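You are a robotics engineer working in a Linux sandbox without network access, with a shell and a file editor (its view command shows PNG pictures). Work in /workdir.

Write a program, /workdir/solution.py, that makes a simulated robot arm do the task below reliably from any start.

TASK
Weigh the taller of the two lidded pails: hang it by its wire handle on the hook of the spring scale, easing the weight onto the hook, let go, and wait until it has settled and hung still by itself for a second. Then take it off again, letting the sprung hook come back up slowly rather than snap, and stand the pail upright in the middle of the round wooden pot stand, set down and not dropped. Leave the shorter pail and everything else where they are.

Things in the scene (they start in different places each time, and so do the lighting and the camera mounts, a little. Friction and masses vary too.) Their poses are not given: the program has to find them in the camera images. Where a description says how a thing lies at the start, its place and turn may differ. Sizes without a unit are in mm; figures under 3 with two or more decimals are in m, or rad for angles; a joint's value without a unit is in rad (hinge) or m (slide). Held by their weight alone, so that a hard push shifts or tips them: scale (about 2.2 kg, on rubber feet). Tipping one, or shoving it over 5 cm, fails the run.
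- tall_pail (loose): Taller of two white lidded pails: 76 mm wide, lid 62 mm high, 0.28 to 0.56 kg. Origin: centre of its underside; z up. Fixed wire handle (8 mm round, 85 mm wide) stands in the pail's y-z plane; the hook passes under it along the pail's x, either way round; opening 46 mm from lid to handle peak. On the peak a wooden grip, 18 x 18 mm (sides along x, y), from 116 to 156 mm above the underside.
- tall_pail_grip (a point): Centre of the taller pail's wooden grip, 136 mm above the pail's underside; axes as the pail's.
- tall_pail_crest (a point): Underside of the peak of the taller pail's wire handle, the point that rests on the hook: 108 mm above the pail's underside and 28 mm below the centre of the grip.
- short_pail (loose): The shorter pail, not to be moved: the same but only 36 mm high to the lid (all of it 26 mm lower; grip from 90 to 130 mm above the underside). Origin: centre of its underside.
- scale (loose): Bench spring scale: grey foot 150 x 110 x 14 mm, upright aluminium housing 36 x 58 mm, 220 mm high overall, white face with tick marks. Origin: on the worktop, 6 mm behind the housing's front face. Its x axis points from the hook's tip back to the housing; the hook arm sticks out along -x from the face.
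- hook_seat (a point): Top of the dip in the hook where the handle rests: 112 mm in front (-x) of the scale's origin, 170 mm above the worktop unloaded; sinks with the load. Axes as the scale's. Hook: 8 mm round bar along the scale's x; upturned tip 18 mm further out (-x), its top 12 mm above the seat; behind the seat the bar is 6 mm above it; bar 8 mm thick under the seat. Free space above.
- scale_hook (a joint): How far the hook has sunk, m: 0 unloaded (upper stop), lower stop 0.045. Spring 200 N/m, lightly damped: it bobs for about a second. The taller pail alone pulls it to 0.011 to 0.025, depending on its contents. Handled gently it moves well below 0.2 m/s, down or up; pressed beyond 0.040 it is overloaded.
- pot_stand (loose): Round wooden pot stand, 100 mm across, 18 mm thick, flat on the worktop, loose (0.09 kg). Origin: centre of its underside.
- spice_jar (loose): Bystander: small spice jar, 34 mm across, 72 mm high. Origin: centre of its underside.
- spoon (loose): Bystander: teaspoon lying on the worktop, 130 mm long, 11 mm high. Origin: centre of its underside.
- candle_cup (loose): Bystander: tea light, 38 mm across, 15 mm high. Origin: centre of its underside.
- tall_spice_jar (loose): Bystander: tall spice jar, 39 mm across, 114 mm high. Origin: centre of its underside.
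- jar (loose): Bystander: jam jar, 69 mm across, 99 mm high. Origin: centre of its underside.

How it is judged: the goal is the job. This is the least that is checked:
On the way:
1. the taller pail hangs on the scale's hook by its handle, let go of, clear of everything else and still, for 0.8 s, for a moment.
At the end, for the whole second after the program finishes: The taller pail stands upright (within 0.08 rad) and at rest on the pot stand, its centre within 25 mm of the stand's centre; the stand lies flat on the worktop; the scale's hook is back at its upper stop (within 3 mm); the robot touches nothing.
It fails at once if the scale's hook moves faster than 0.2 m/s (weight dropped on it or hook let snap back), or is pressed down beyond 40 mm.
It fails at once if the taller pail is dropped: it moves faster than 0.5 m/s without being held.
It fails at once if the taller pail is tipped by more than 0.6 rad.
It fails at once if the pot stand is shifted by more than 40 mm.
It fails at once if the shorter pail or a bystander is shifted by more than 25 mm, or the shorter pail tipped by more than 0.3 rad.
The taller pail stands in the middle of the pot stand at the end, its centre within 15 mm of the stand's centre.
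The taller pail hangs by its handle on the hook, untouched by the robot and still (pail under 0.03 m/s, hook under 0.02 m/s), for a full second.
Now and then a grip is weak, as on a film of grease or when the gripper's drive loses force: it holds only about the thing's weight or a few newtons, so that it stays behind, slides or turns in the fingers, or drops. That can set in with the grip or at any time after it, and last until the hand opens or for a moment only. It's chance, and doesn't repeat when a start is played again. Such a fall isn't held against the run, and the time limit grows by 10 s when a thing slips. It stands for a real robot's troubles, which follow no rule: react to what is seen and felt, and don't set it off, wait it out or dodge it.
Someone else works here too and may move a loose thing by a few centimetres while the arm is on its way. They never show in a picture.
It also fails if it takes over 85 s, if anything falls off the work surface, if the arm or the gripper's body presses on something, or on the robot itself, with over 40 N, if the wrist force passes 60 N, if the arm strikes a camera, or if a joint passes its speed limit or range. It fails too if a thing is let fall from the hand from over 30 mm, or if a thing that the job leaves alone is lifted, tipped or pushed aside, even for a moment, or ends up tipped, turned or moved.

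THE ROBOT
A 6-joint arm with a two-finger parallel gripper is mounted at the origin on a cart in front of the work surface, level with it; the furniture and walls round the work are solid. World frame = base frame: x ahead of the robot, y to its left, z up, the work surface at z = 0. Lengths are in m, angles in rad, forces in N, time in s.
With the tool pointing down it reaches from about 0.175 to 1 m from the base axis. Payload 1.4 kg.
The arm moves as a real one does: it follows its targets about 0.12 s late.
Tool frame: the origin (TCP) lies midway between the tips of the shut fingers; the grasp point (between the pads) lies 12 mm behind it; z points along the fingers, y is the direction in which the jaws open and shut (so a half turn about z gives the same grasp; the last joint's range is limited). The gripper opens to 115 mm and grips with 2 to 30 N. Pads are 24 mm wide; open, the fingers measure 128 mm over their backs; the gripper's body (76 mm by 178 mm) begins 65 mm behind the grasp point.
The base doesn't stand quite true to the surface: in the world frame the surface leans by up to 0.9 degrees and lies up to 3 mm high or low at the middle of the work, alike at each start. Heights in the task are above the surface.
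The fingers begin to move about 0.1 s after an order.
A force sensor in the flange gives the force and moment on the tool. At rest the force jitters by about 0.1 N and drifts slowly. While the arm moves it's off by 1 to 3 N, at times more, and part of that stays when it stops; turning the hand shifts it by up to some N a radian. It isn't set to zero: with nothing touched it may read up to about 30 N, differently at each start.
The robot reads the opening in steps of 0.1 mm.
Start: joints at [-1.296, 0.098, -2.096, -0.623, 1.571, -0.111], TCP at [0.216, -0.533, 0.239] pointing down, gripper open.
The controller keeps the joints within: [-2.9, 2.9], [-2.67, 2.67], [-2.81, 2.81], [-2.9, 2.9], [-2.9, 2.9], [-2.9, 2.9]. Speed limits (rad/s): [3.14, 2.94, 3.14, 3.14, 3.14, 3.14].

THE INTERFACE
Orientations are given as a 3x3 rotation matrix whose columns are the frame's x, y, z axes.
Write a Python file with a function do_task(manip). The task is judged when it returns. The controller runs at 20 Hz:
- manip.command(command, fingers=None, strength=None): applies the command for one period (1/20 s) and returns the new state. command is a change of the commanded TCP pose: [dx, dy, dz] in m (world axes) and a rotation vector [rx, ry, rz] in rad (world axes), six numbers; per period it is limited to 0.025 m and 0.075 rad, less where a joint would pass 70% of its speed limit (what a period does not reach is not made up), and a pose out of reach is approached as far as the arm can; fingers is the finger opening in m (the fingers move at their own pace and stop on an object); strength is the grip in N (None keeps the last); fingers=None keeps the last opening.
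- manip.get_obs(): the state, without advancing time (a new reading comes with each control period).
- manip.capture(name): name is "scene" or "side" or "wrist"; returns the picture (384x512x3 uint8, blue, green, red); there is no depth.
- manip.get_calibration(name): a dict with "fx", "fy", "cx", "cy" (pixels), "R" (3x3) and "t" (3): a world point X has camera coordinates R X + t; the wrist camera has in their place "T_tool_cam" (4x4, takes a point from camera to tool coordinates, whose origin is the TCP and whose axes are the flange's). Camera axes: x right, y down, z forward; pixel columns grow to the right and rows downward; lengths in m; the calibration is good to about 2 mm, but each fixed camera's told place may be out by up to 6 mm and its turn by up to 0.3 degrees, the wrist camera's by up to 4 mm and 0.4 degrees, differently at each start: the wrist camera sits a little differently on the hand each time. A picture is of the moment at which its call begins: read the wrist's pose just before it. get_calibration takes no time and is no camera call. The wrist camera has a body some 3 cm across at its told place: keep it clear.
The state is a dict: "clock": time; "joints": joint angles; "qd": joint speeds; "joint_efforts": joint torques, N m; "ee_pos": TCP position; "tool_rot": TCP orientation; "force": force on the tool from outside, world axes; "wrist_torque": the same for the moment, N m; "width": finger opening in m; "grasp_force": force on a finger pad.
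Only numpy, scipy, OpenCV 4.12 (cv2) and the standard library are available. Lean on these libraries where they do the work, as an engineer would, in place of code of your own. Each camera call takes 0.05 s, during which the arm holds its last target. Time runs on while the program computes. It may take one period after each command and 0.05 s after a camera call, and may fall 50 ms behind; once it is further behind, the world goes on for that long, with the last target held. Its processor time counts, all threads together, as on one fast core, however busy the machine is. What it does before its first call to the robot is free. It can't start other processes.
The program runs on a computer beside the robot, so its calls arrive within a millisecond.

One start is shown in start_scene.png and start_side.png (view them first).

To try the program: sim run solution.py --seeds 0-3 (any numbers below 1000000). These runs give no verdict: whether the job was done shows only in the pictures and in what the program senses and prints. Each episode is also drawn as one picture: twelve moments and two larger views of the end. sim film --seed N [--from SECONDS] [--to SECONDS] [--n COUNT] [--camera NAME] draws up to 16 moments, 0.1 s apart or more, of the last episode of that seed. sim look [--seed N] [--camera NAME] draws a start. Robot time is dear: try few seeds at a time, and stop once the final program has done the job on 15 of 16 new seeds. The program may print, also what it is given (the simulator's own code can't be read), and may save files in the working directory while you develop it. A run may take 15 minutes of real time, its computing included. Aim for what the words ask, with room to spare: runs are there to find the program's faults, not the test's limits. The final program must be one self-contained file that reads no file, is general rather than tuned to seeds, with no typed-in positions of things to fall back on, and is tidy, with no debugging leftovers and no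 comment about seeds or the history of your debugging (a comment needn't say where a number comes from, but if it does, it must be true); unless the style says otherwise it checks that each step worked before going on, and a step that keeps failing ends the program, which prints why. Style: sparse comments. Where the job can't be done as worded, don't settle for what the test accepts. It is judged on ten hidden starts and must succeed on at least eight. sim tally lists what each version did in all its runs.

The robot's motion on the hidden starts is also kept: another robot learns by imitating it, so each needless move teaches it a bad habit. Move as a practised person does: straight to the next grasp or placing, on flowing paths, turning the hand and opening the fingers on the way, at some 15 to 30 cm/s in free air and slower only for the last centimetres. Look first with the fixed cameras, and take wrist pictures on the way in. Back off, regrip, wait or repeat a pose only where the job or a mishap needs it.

View /workdir/start_scene.png

View /workdir/start_side.png

```bash
cd /workdir; ls -la; sim --help; sim run --help; sim look --help; sim film --help; nproc; python3 -V
```

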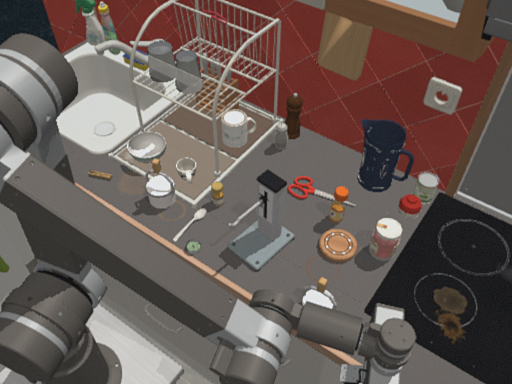

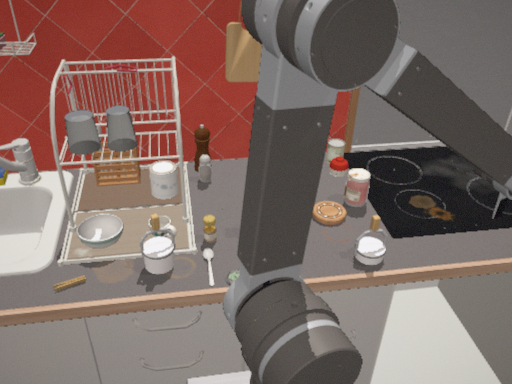

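```text
total 644
drwxr-xr-x  3 agent agent   4096 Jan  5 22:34 .
drwxr-xr-x 23 root  root    4096 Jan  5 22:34 ..
drwxr-xr-x  2 agent agent   4096 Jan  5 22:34 pics
-rw-r--r--  1 agent agent 334627 Jan  1  1970 start_scene.png
-rw-r--r--  1 agent agent 308705 Jan  1  1970 start_side.png
usage: sim [-h] {run,look,film,tally} ...

positional arguments:
  {run,look,film,tally}

options:
  -h, --help            show this help message and exit
usage: sim run [-h] [--seeds SEEDS] [--film] program

positional arguments:
  program

options:
  -h, --help     show this help message and exit
  --seeds SEEDS
  --film
usage: sim look [-h] [--seed SEED] [--camera CAMERA]

options:
  -h, --help       show this help message and exit
  --seed SEED
  --camera CAMERA
usage: sim film [-h] [--seed SEED] [--from START] [--to STOP] [--n N]
                [--camera CAMERA]

options:
  -h, --help       show this help message and exit
  --seed SEED
  --from START
  --to STOP
  --n N
  --camera CAMERA
4
Python 3.13.15
```

```bash
cd /workdir; mkdir -p d; cat > cap.py <<'E'
import numpy as np, cv2, pickle, time,os
def do_task(m):
    o=m.get_obs(); d={'obs':o}
    for n in ('scene','side','wrist'):
        d[n]=m.capture(n); d[n+'_c']=m.get_calibration(n)
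    k=int(d['scene'].sum())
    pickle.dump(d,open(f'/workdir/d/s_{k}.pkl','wb'))
    print(k); print(o)
    for n in ('scene','side','wrist'): print(d[n+'_c'])
E
time sim run cap.py --seeds 0-1; ls d pics; for s in 2 3 4; do sim look --seed $s; done; sim look --seed 2 --camera wrist
```

```text
seed 0: ran (1.45 s)
  peaks (forces smoothed over 0.04 s; joint_speed as a share of its limit): {'wrist_N': 0.02, 'joint_speed': 0.0}
  printed:
    60641201
    {'clock': 0.0, 'joints': array([-1.29639984,  0.09859479, -2.09571977, -0.62242064,  1.57080291,
           -0.11140533]), 'qd': array([ 0.00041628, -0.00043123, -0.00120958, -0.00111126, -0.00089872,
            0.00011165]), 'joint_efforts': array([-3.29787557e-02, -1.77630450e+01,  1.51841032e+01, -2.33022491e+00,
           -1.71204383e-02,  2.31654475e-02]), 'ee_pos': array([ 0.21633969, -0.53263054,  0.2380511 ]), 'tool_rot': array([[ 3.76301977e-01, -9.26497025e-01, -2.91074780e-04],
           [-9.26496429e-01, -3.76302068e-01,  1.05831772e-03],
           [-1.09006026e-03, -1.28567305e-04, -9.99999398e-01]]), 'force': array([  4.70161397,   8.55391252, -14.29701824]), 'wrist_torque': array([ 0.2764973 , -0.02366603,  0.07757538]), 'grasp_force': 0.0, 'width': 0.11509199999999999}
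    {'fx': 514.1391543513674, 'fy': 514.1391543513674, 'cx': 253.716044934492, 'cy': 185.88839778894047, 'R': array([[ 0.5595912 , -0.82866553, -0.01308182],
           [-0.61266197, -0.40299266, -0.67988398],
           [ 0.55812454,  0.38847183, -0.733203  ]]), 't': array([-0.37093581,  0.42403279,  1.11749954])}
    {'fx': 489.58864561031214, 'fy': 489.58864561031214, 'cx': 253.11094692287995, 'cy': 193.12529644778147, 'R': array([[-0.19642958, -0.9804352 , -0.01273709],
           [-0.52607767,  0.1163437 , -0.84244075],
           [ 0.82744045, -0.15877959, -0.53863842]]), 't': array([0.07223534, 0.42087392, 0.8835742 ])}
    {'fx': 401.91753968634674, 'fy': 401.91753968634674, 'cx': 256.41648351892866, 'cy': 192.97177667113294, 'T_tool_cam': array([[ 9.95190724e-04, -9.62579862e-01, -2.70996346e-01,
             7.33207822e-02],
           [ 9.99998477e-01,  1.34657924e-03, -1.11071923e-03,
             4.47923769e-03],
           [ 1.43407402e-03, -2.70994828e-01,  9.62579735e-01,
            -1.49550509e-01],
           [ 0.00000000e+00,  0.00000000e+00,  0.00000000e+00,
             1.00000000e+00]])}
seed 1: ran (1.45 s)
  peaks (forces smoothed over 0.04 s; joint_speed as a share of its limit): {'wrist_N': 0.02, 'joint_speed': 0.0}
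  printed:
    59713004
    {'clock': 0.0, 'joints': array([-1.29639726,  0.09859715, -2.09572337, -0.62242321,  1.57080364,
           -0.11139851]), 'qd': array([-2.80736358e-04,  6.01141768e-05, -1.06092089e-03, -7.33711568e-04,
            1.04085057e-03,  9.91120493e-04]), 'joint_efforts': array([ -0.02036602, -17.83931418,  15.21288984,  -2.32158734,
             0.04715127,   0.05406321]), 'ee_pos': array([ 0.21634088, -0.53262875,  0.23804828]), 'tool_rot': array([[ 3.76298043e-01, -9.26498623e-01, -2.91295755e-04],
           [-9.26498023e-01, -3.76298134e-01,  1.06178228e-03],
           [-1.09335387e-03, -1.29661653e-04, -9.99999394e-01]]), 'force': array([ 1.1404918 , -8.49877416, -3.69596311]), 'wrist_torque': array([0.02483194, 0.00435345, 0.00987499]), 'grasp_force': 0.0, 'width': 0.11509199999999999}
    {'fx': 514.1391543513674, 'fy': 514.1391543513674, 'cx': 253.716044934492, 'cy': 185.88839778894047, 'R': array([[ 0.57280218, -0.81966099,  0.00731571],
           [-0.59239171, -0.42011561, -0.68744086],
           [ 0.5665419 ,  0.38943386, -0.72620351]]), 't': array([-0.38041081,  0.44492303,  1.0973006 ])}
    {'fx': 489.58864561031214, 'fy': 489.58864561031214, 'cx': 253.11094692287995, 'cy': 193.12529644778147, 'R': array([[-0.20637911, -0.97846913, -0.00241443],
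           [-0.54912127,  0.11786252, -0.82739003],
           [ 0.80986017, -0.1694302 , -0.56162257]]), 't': array([0.0670709 , 0.42493257, 0.89562377])}
    {'fx': 401.91753968634674, 'fy': 401.91753968634674, 'cx': 256.41648351892866, 'cy': 192.97177667113294, 'T_tool_cam': array([[ 9.95190724e-04, -9.62579862e-01, -2.70996346e-01,
             7.33210772e-02],
           [ 9.99998477e-01,  1.34657924e-03, -1.11071923e-03,
             4.47830260e-03],
           [ 1.43407402e-03, -2.70994828e-01,  9.62579735e-01,
            -1.49558731e-01],
           [ 0.00000000e+00,  0.00000000e+00,  0.00000000e+00,
             1.00000000e+00]])}
2 run
d:
s_59713004.pkl
s_60641201.pkl

pics:
picture: /workdir/pics/look_1.png
picture: /workdir/pics/look_2.png
picture: /workdir/pics/look_3.png
picture: /workdir/pics/look_4.png

real	0m10.050s
user	0m0.040s
sys	0m0.004s
```

```bash
cd /workdir; sed -i '/print(d\[/d; s/; print(o)//' cap.py; sim run cap.py --seeds 2-11 | grep -E '^seed|^    [0-9]' | paste - - ; python3 -c "
import cv2
for i in range(1,5): print(cv2.imread(f'pics/look_{i}.png').shape)"
```

View /workdir/pics/look_1.png

View /workdir/pics/look_4.png

```text
seed 2: ran (1.45 s)	    58304430
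seed 3: ran (1.45 s)	    54928803
seed 4: ran (1.45 s)	    59204139
seed 5: ran (1.45 s)	    59046335
seed 6: ran (1.45 s)	    62091382
seed 7: ran (1.45 s)	    58988141
seed 8: ran (1.45 s)	    62385534
seed 9: ran (1.45 s)	    60326108
seed 10: ran (1.45 s)	    63159801
seed 11: ran (1.45 s)	    53199996
(384, 512, 3)
(384, 512, 3)
(384, 512, 3)
(384, 512, 3)
```

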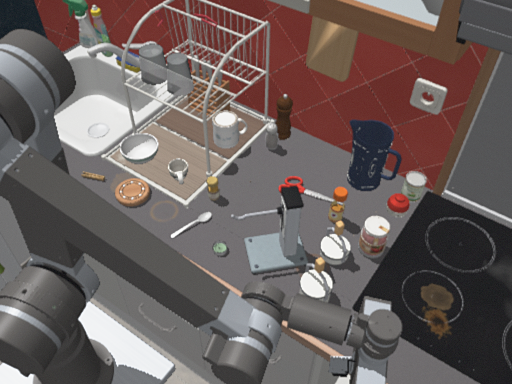

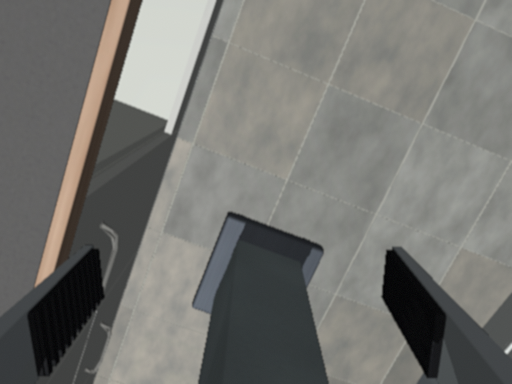

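```bash
cd /workdir/d; i=0; for k in 60641201 59713004 58304430 54928803 59204139 59046335 62091382 58988141 62385534 60326108 63159801 53199996; do mv s_$k.pkl s$i.pkl; i=$((i+1)); done; cd ..; cat > tile.py <<'E'
import pickle,cv2,numpy as np
D=[pickle.load(open(f'd/s{i}.pkl','rb')) for i in range(12)]
for n,(y0,y1,x0,x1) in dict(scene=(130,350,90,420),side=(140,310,90,440)).items():
  for h in range(2):
    T=[cv2.resize(d[n][y0:y1,x0:x1],None,fx=2.4,fy=2.4,interpolation=cv2.INTER_CUBIC) for d in D[6*h:6*h+6]]
    cv2.imwrite(f'pics/t_{n}{h}.png',np.vstack([np.hstack(T[i:i+2]) for i in (0,2,4)]))
  c=D[0][n+'_c']; print(-c['R'].T@c['t'])
E
python3 tile.py
```

View /workdir/pics/t_scene0.png

View /workdir/pics/t_scene1.png

View /workdir/pics/t_side0.png

View /workdir/pics/t_side1.png

```text
[-0.15634275 -0.5706167   1.1027946 ]
[-0.49550351  0.16214959  0.83140842]
```

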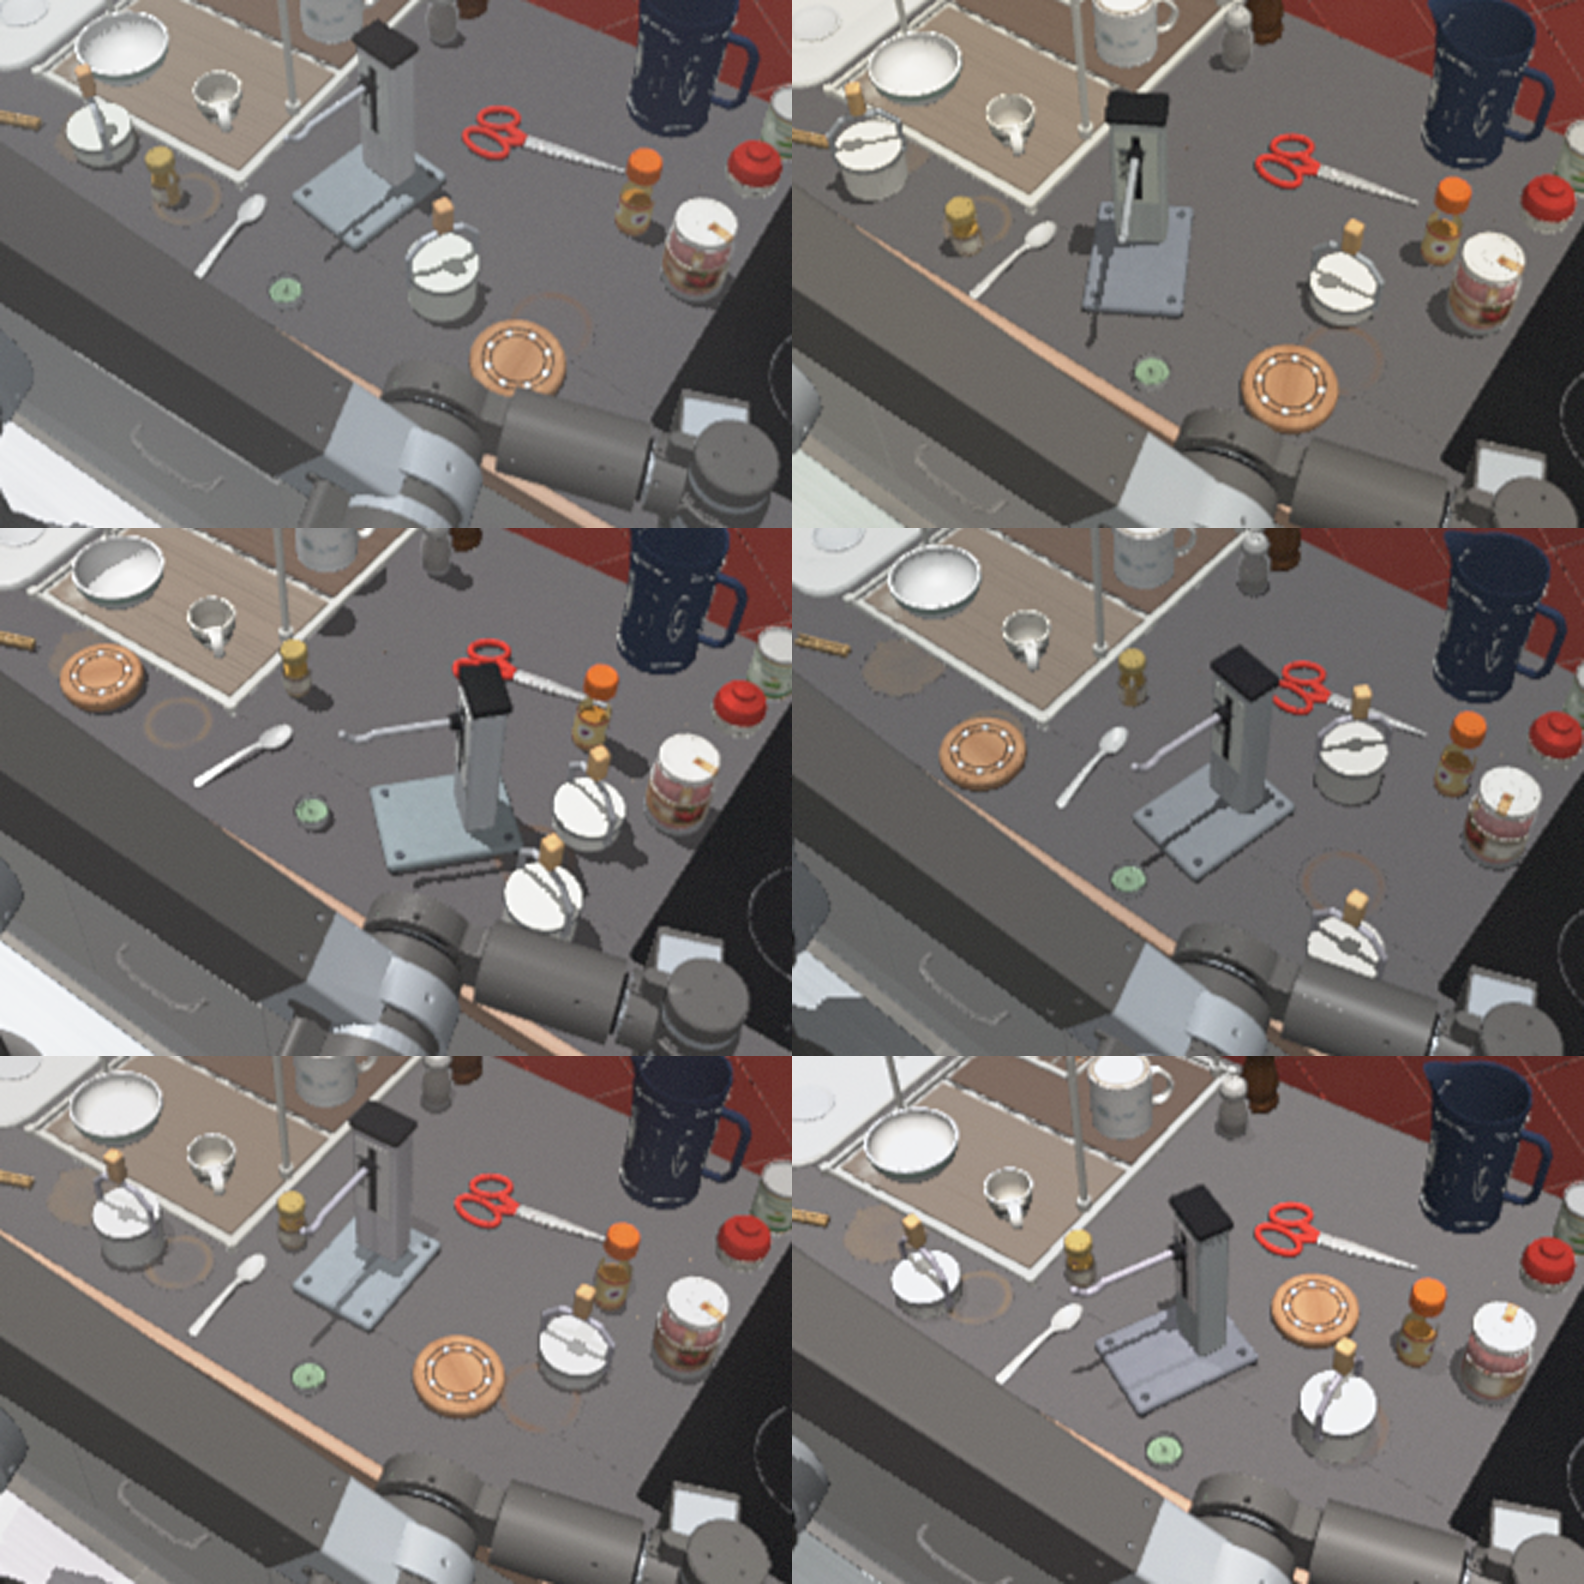

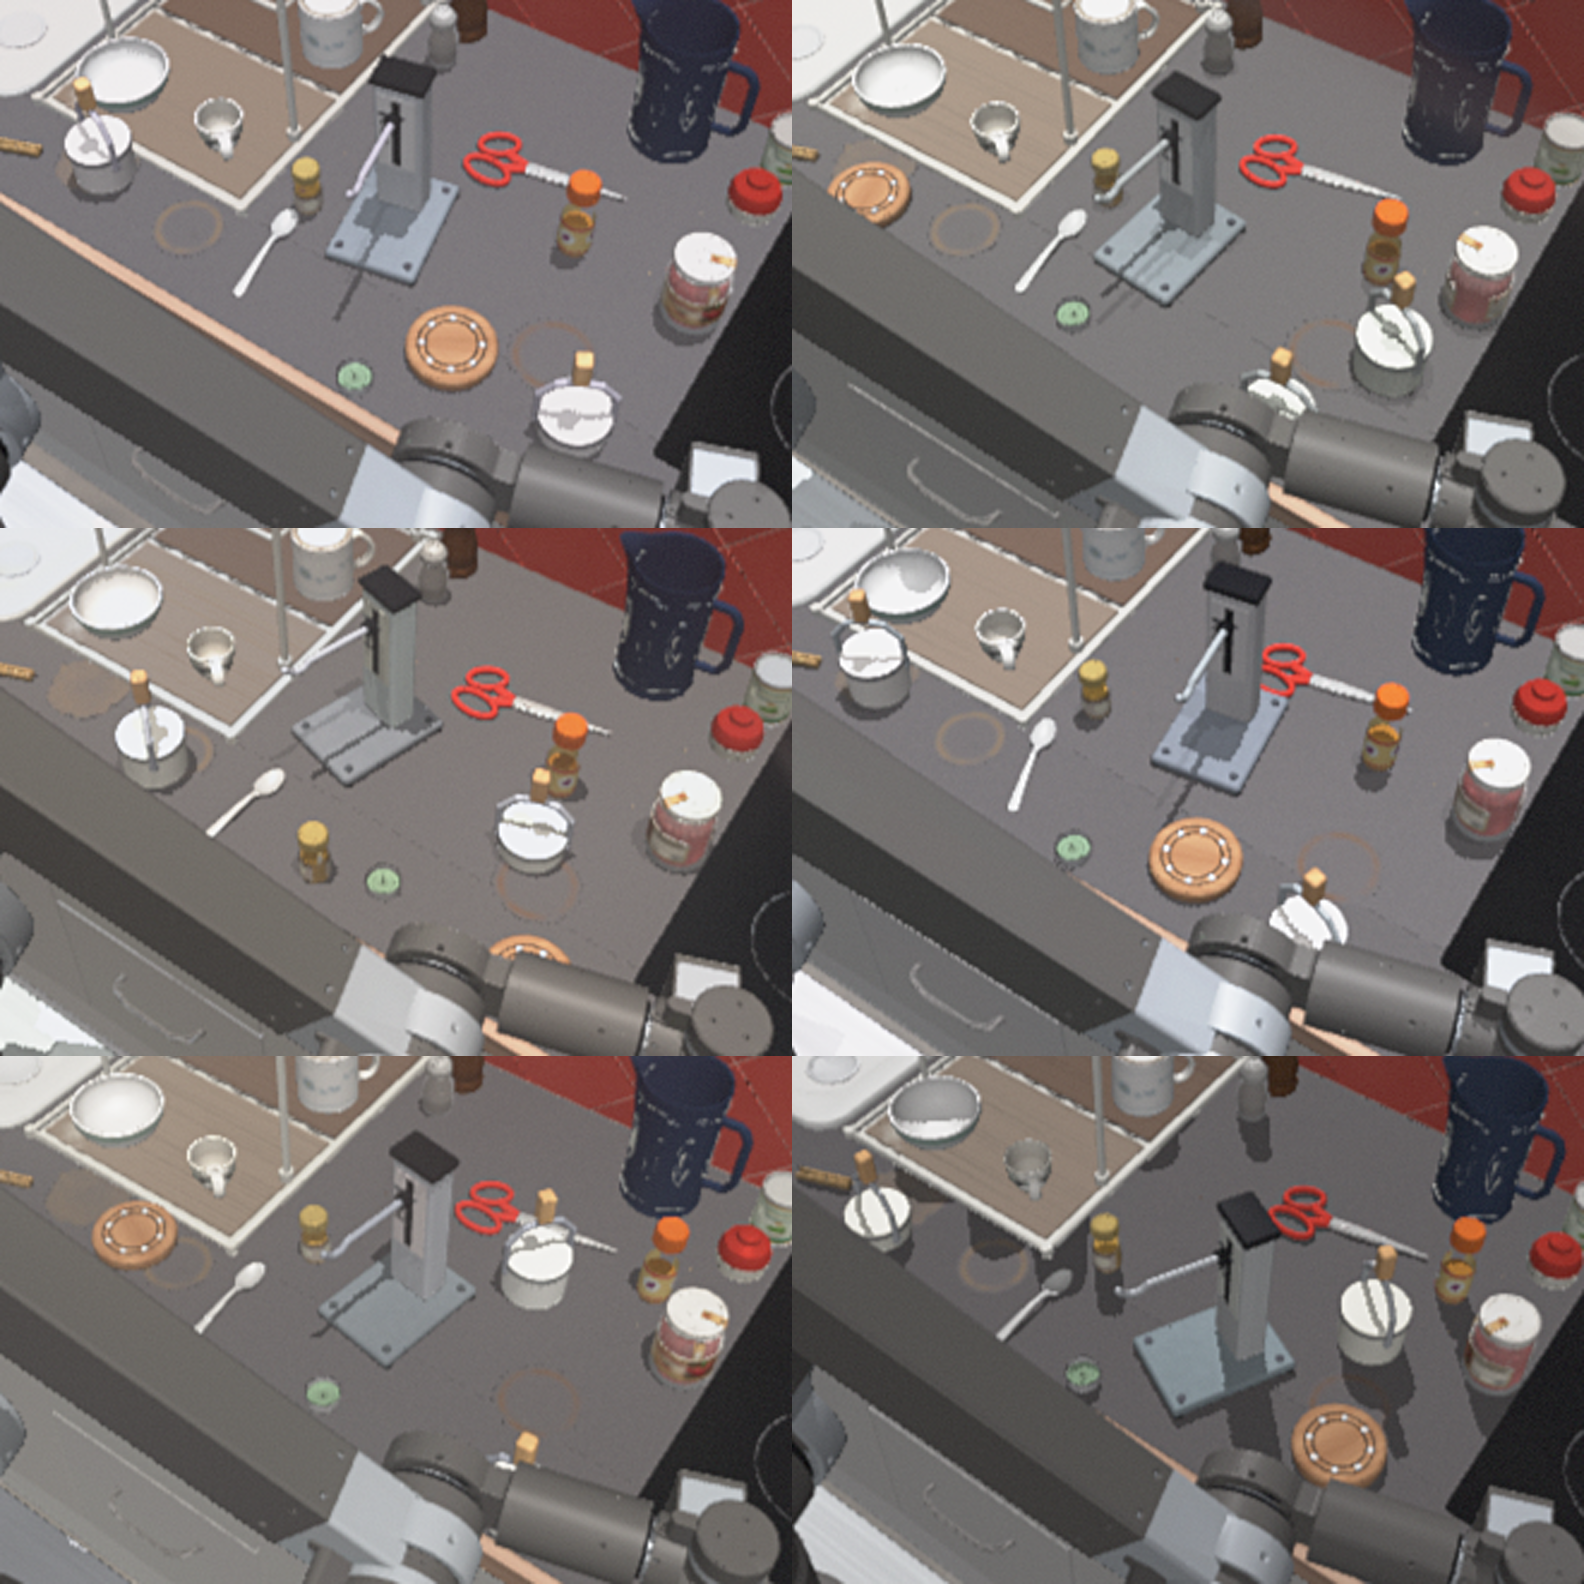

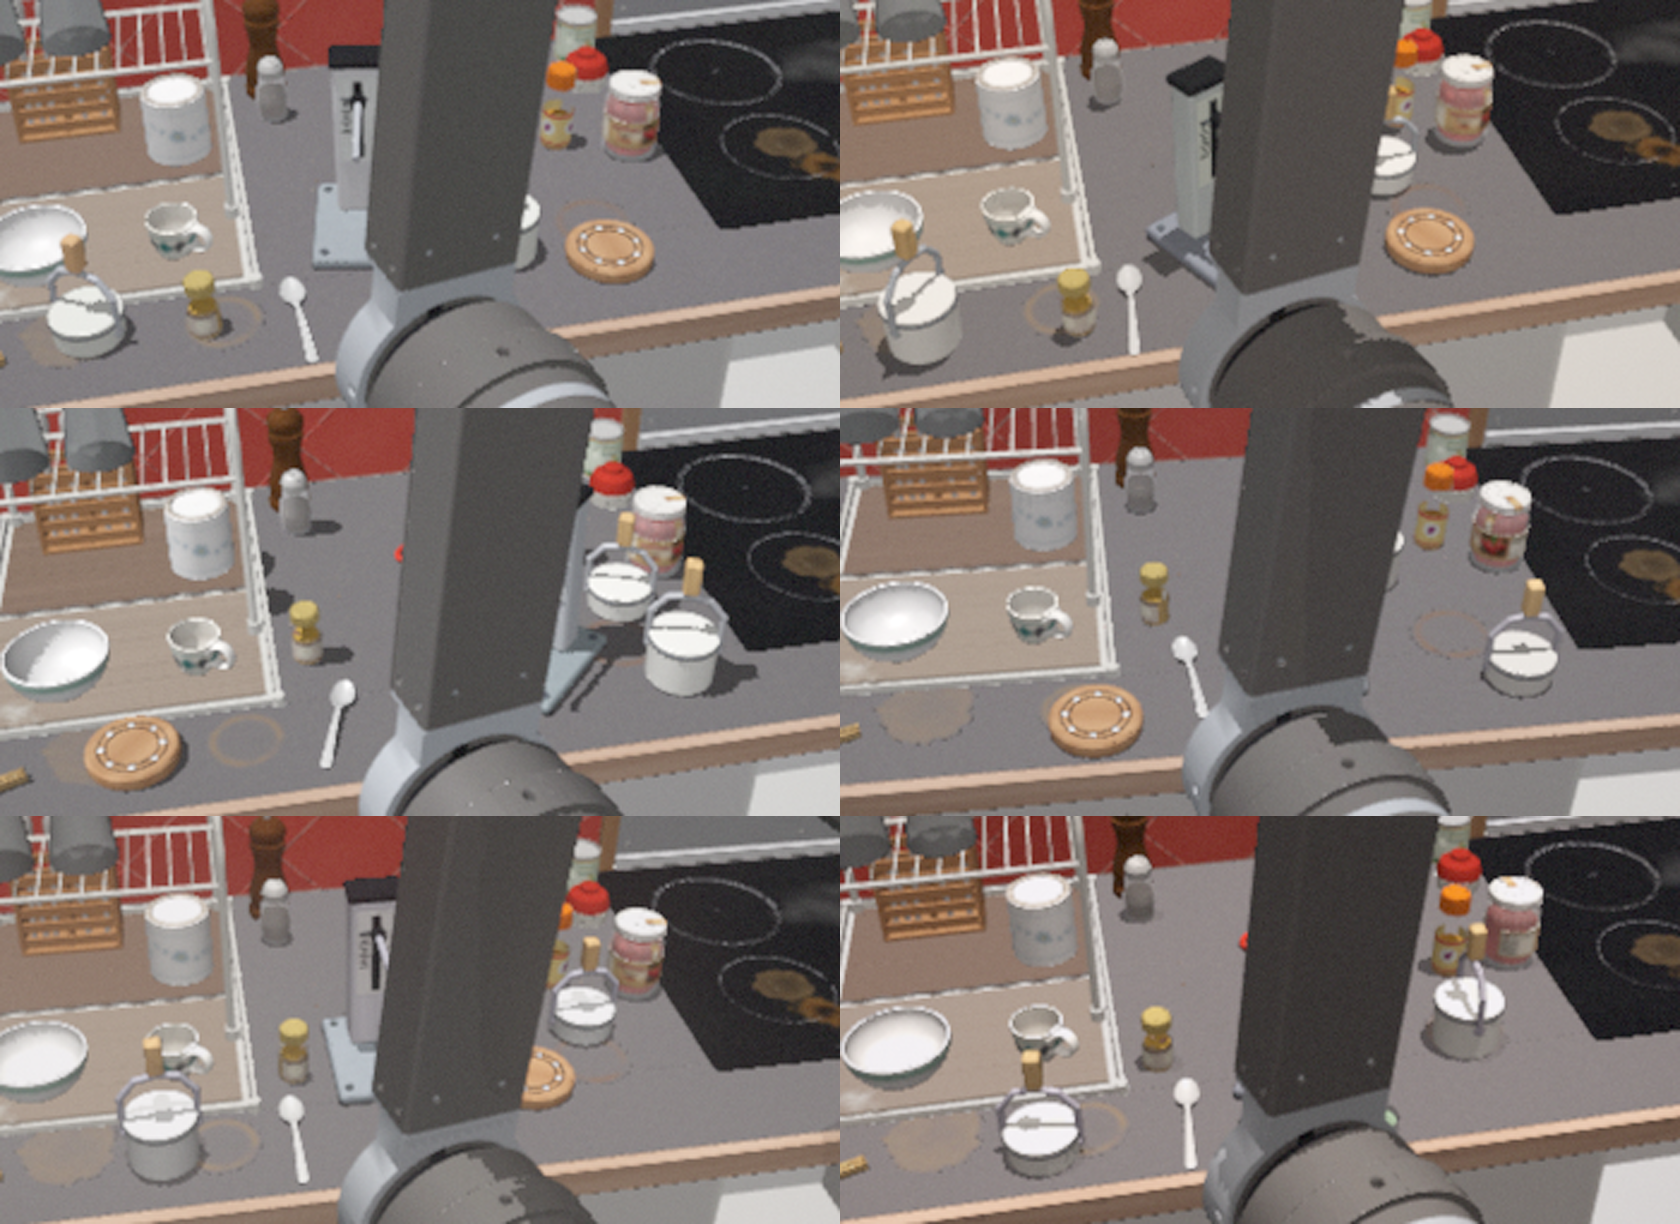

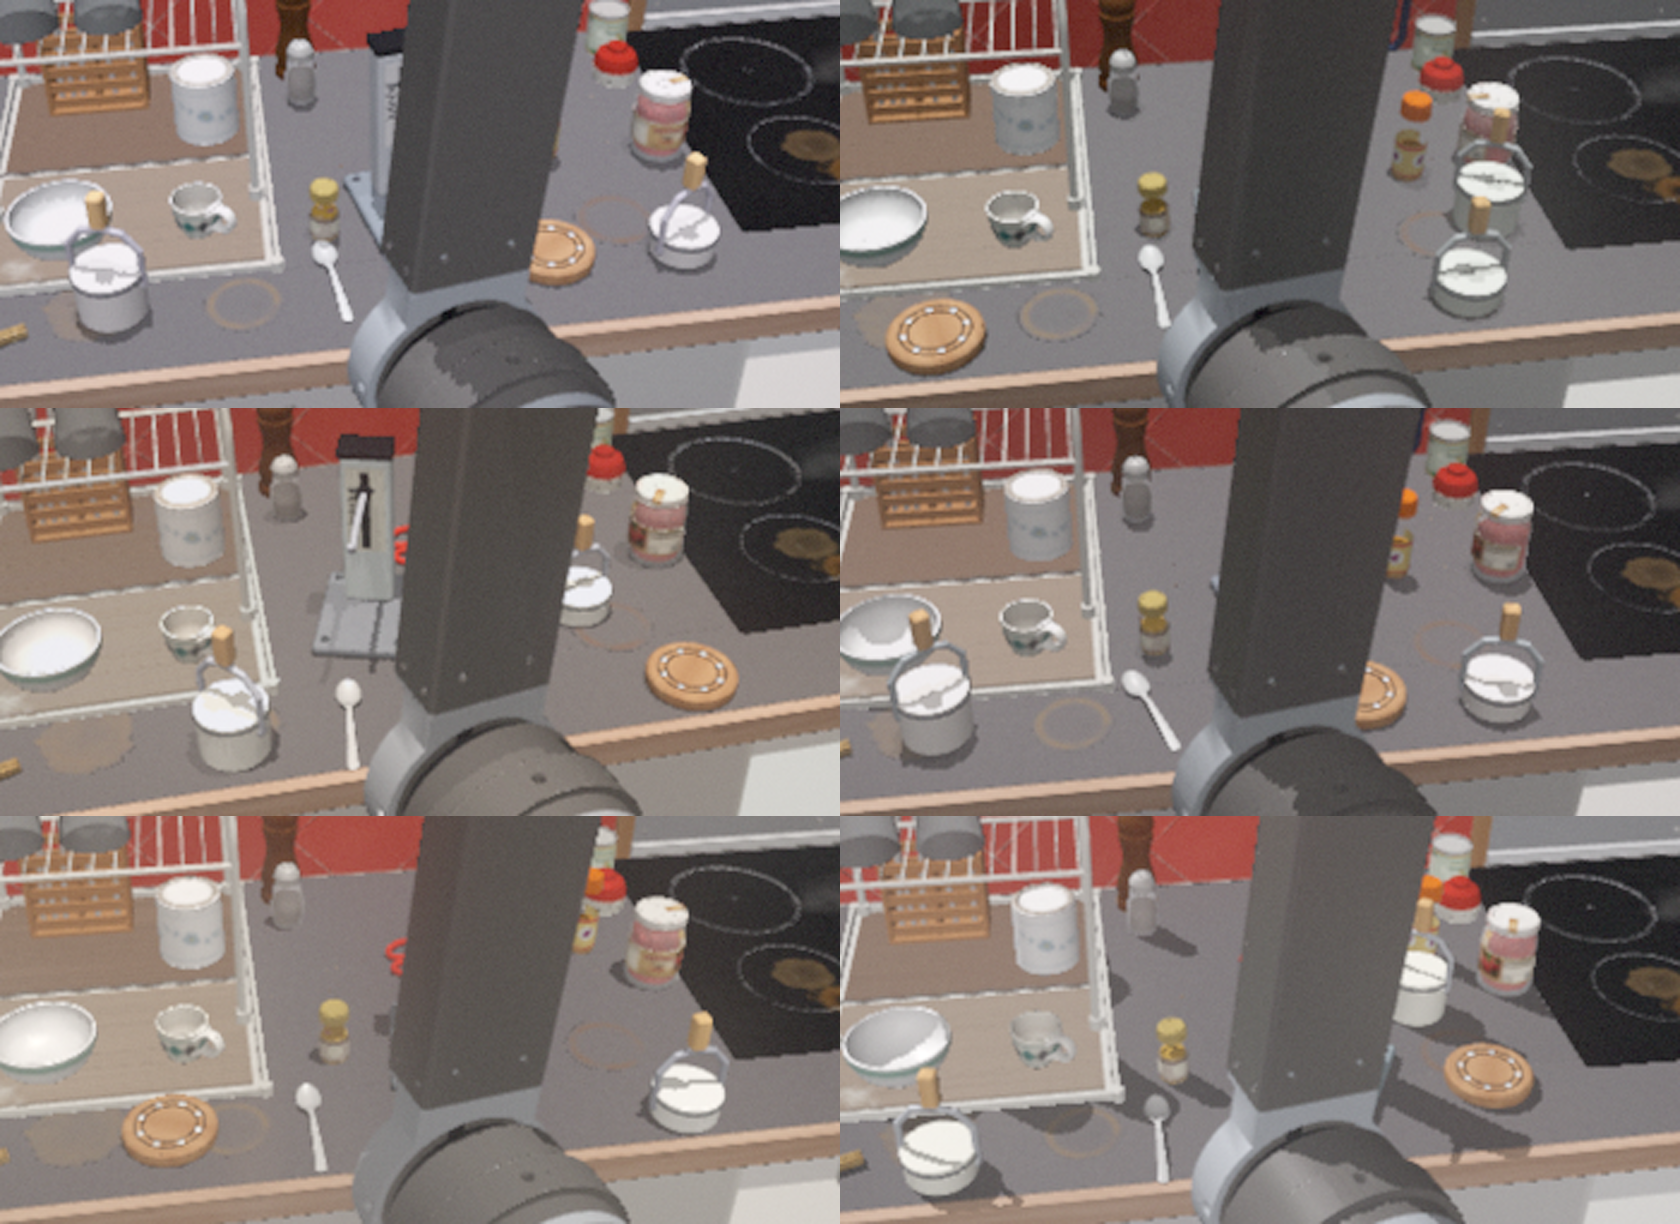

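```bash
cd /workdir; cat > a.py <<'E'
import pickle,cv2,numpy as np
D=[pickle.load(open(f'd/s{i}.pkl','rb')) for i in range(12)]
T=[d['wrist'][200:] for d in D]
cv2.imwrite('pics/a.png',np.vstack([np.hstack(T[i:i+3]) for i in (0,3,6,9)]))
def ortho(d,n,z):
    c=d[n+'_c']; xs=np.arange(1.0,0.3,-0.0015); ys=np.arange(0.55,-0.55,-0.0015)
    X,Y=np.meshgrid(xs,ys,indexing='ij'); P=np.stack([X,Y,0*X+z],-1)@c['R'].T+c['t']
    im=cv2.remap(d[n],(P[...,0]/P[...,2]*c['fx']+c['cx']).astype('f4'),(P[...,1]/P[...,2]*c['fy']+c['cy']).astype('f4'),cv2.INTER_CUBIC)
    for x in np.arange(.4,1,.1):
        for y in np.arange(-.5,.51,.1): cv2.circle(im,(int((.55-y)/.0015),int((1-x)/.0015)),2,(0,255,0) if abs(y)>.01 else (255,255,0),-1)
    return im
cv2.imwrite('pics/b.png',np.vstack([np.hstack([ortho(D[i],'scene',0),ortho(D[i],'side',0)]) for i in (0,2,8)]))
T=[]
for i in (0,2,7,11):
  for n,(y0,y1,x0,x1) in dict(scene=(130,330,90,420),side=(120,320,90,420)).items():
    im=D[i][n][y0:y1,x0:x1]; h=cv2.cvtColor(im,cv2.COLOR_BGR2HSV); o=im//3
    o[cv2.inRange(h,(14,80,110),(20,170,255))>0]=(0,255,255)
    o[cv2.inRange(h,(8,90,110),(13,190,255))>0]=(0,0,255)
    o[cv2.inRange(h,(0,0,190),(180,40,255))>0]=255
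    o[cv2.inRange(h,(0,0,0),(180,90,48))>0]=(255,0,0)
    T.append(cv2.resize(o,None,fx=2,fy=2,interpolation=0))
cv2.imwrite('pics/c.png',np.vstack([np.hstack(T[i:i+2]) for i in (0,2,4,6)]))
E
python3 a.py
```

View /workdir/pics/a.png

View /workdir/pics/b.png

View /workdir/pics/c.png

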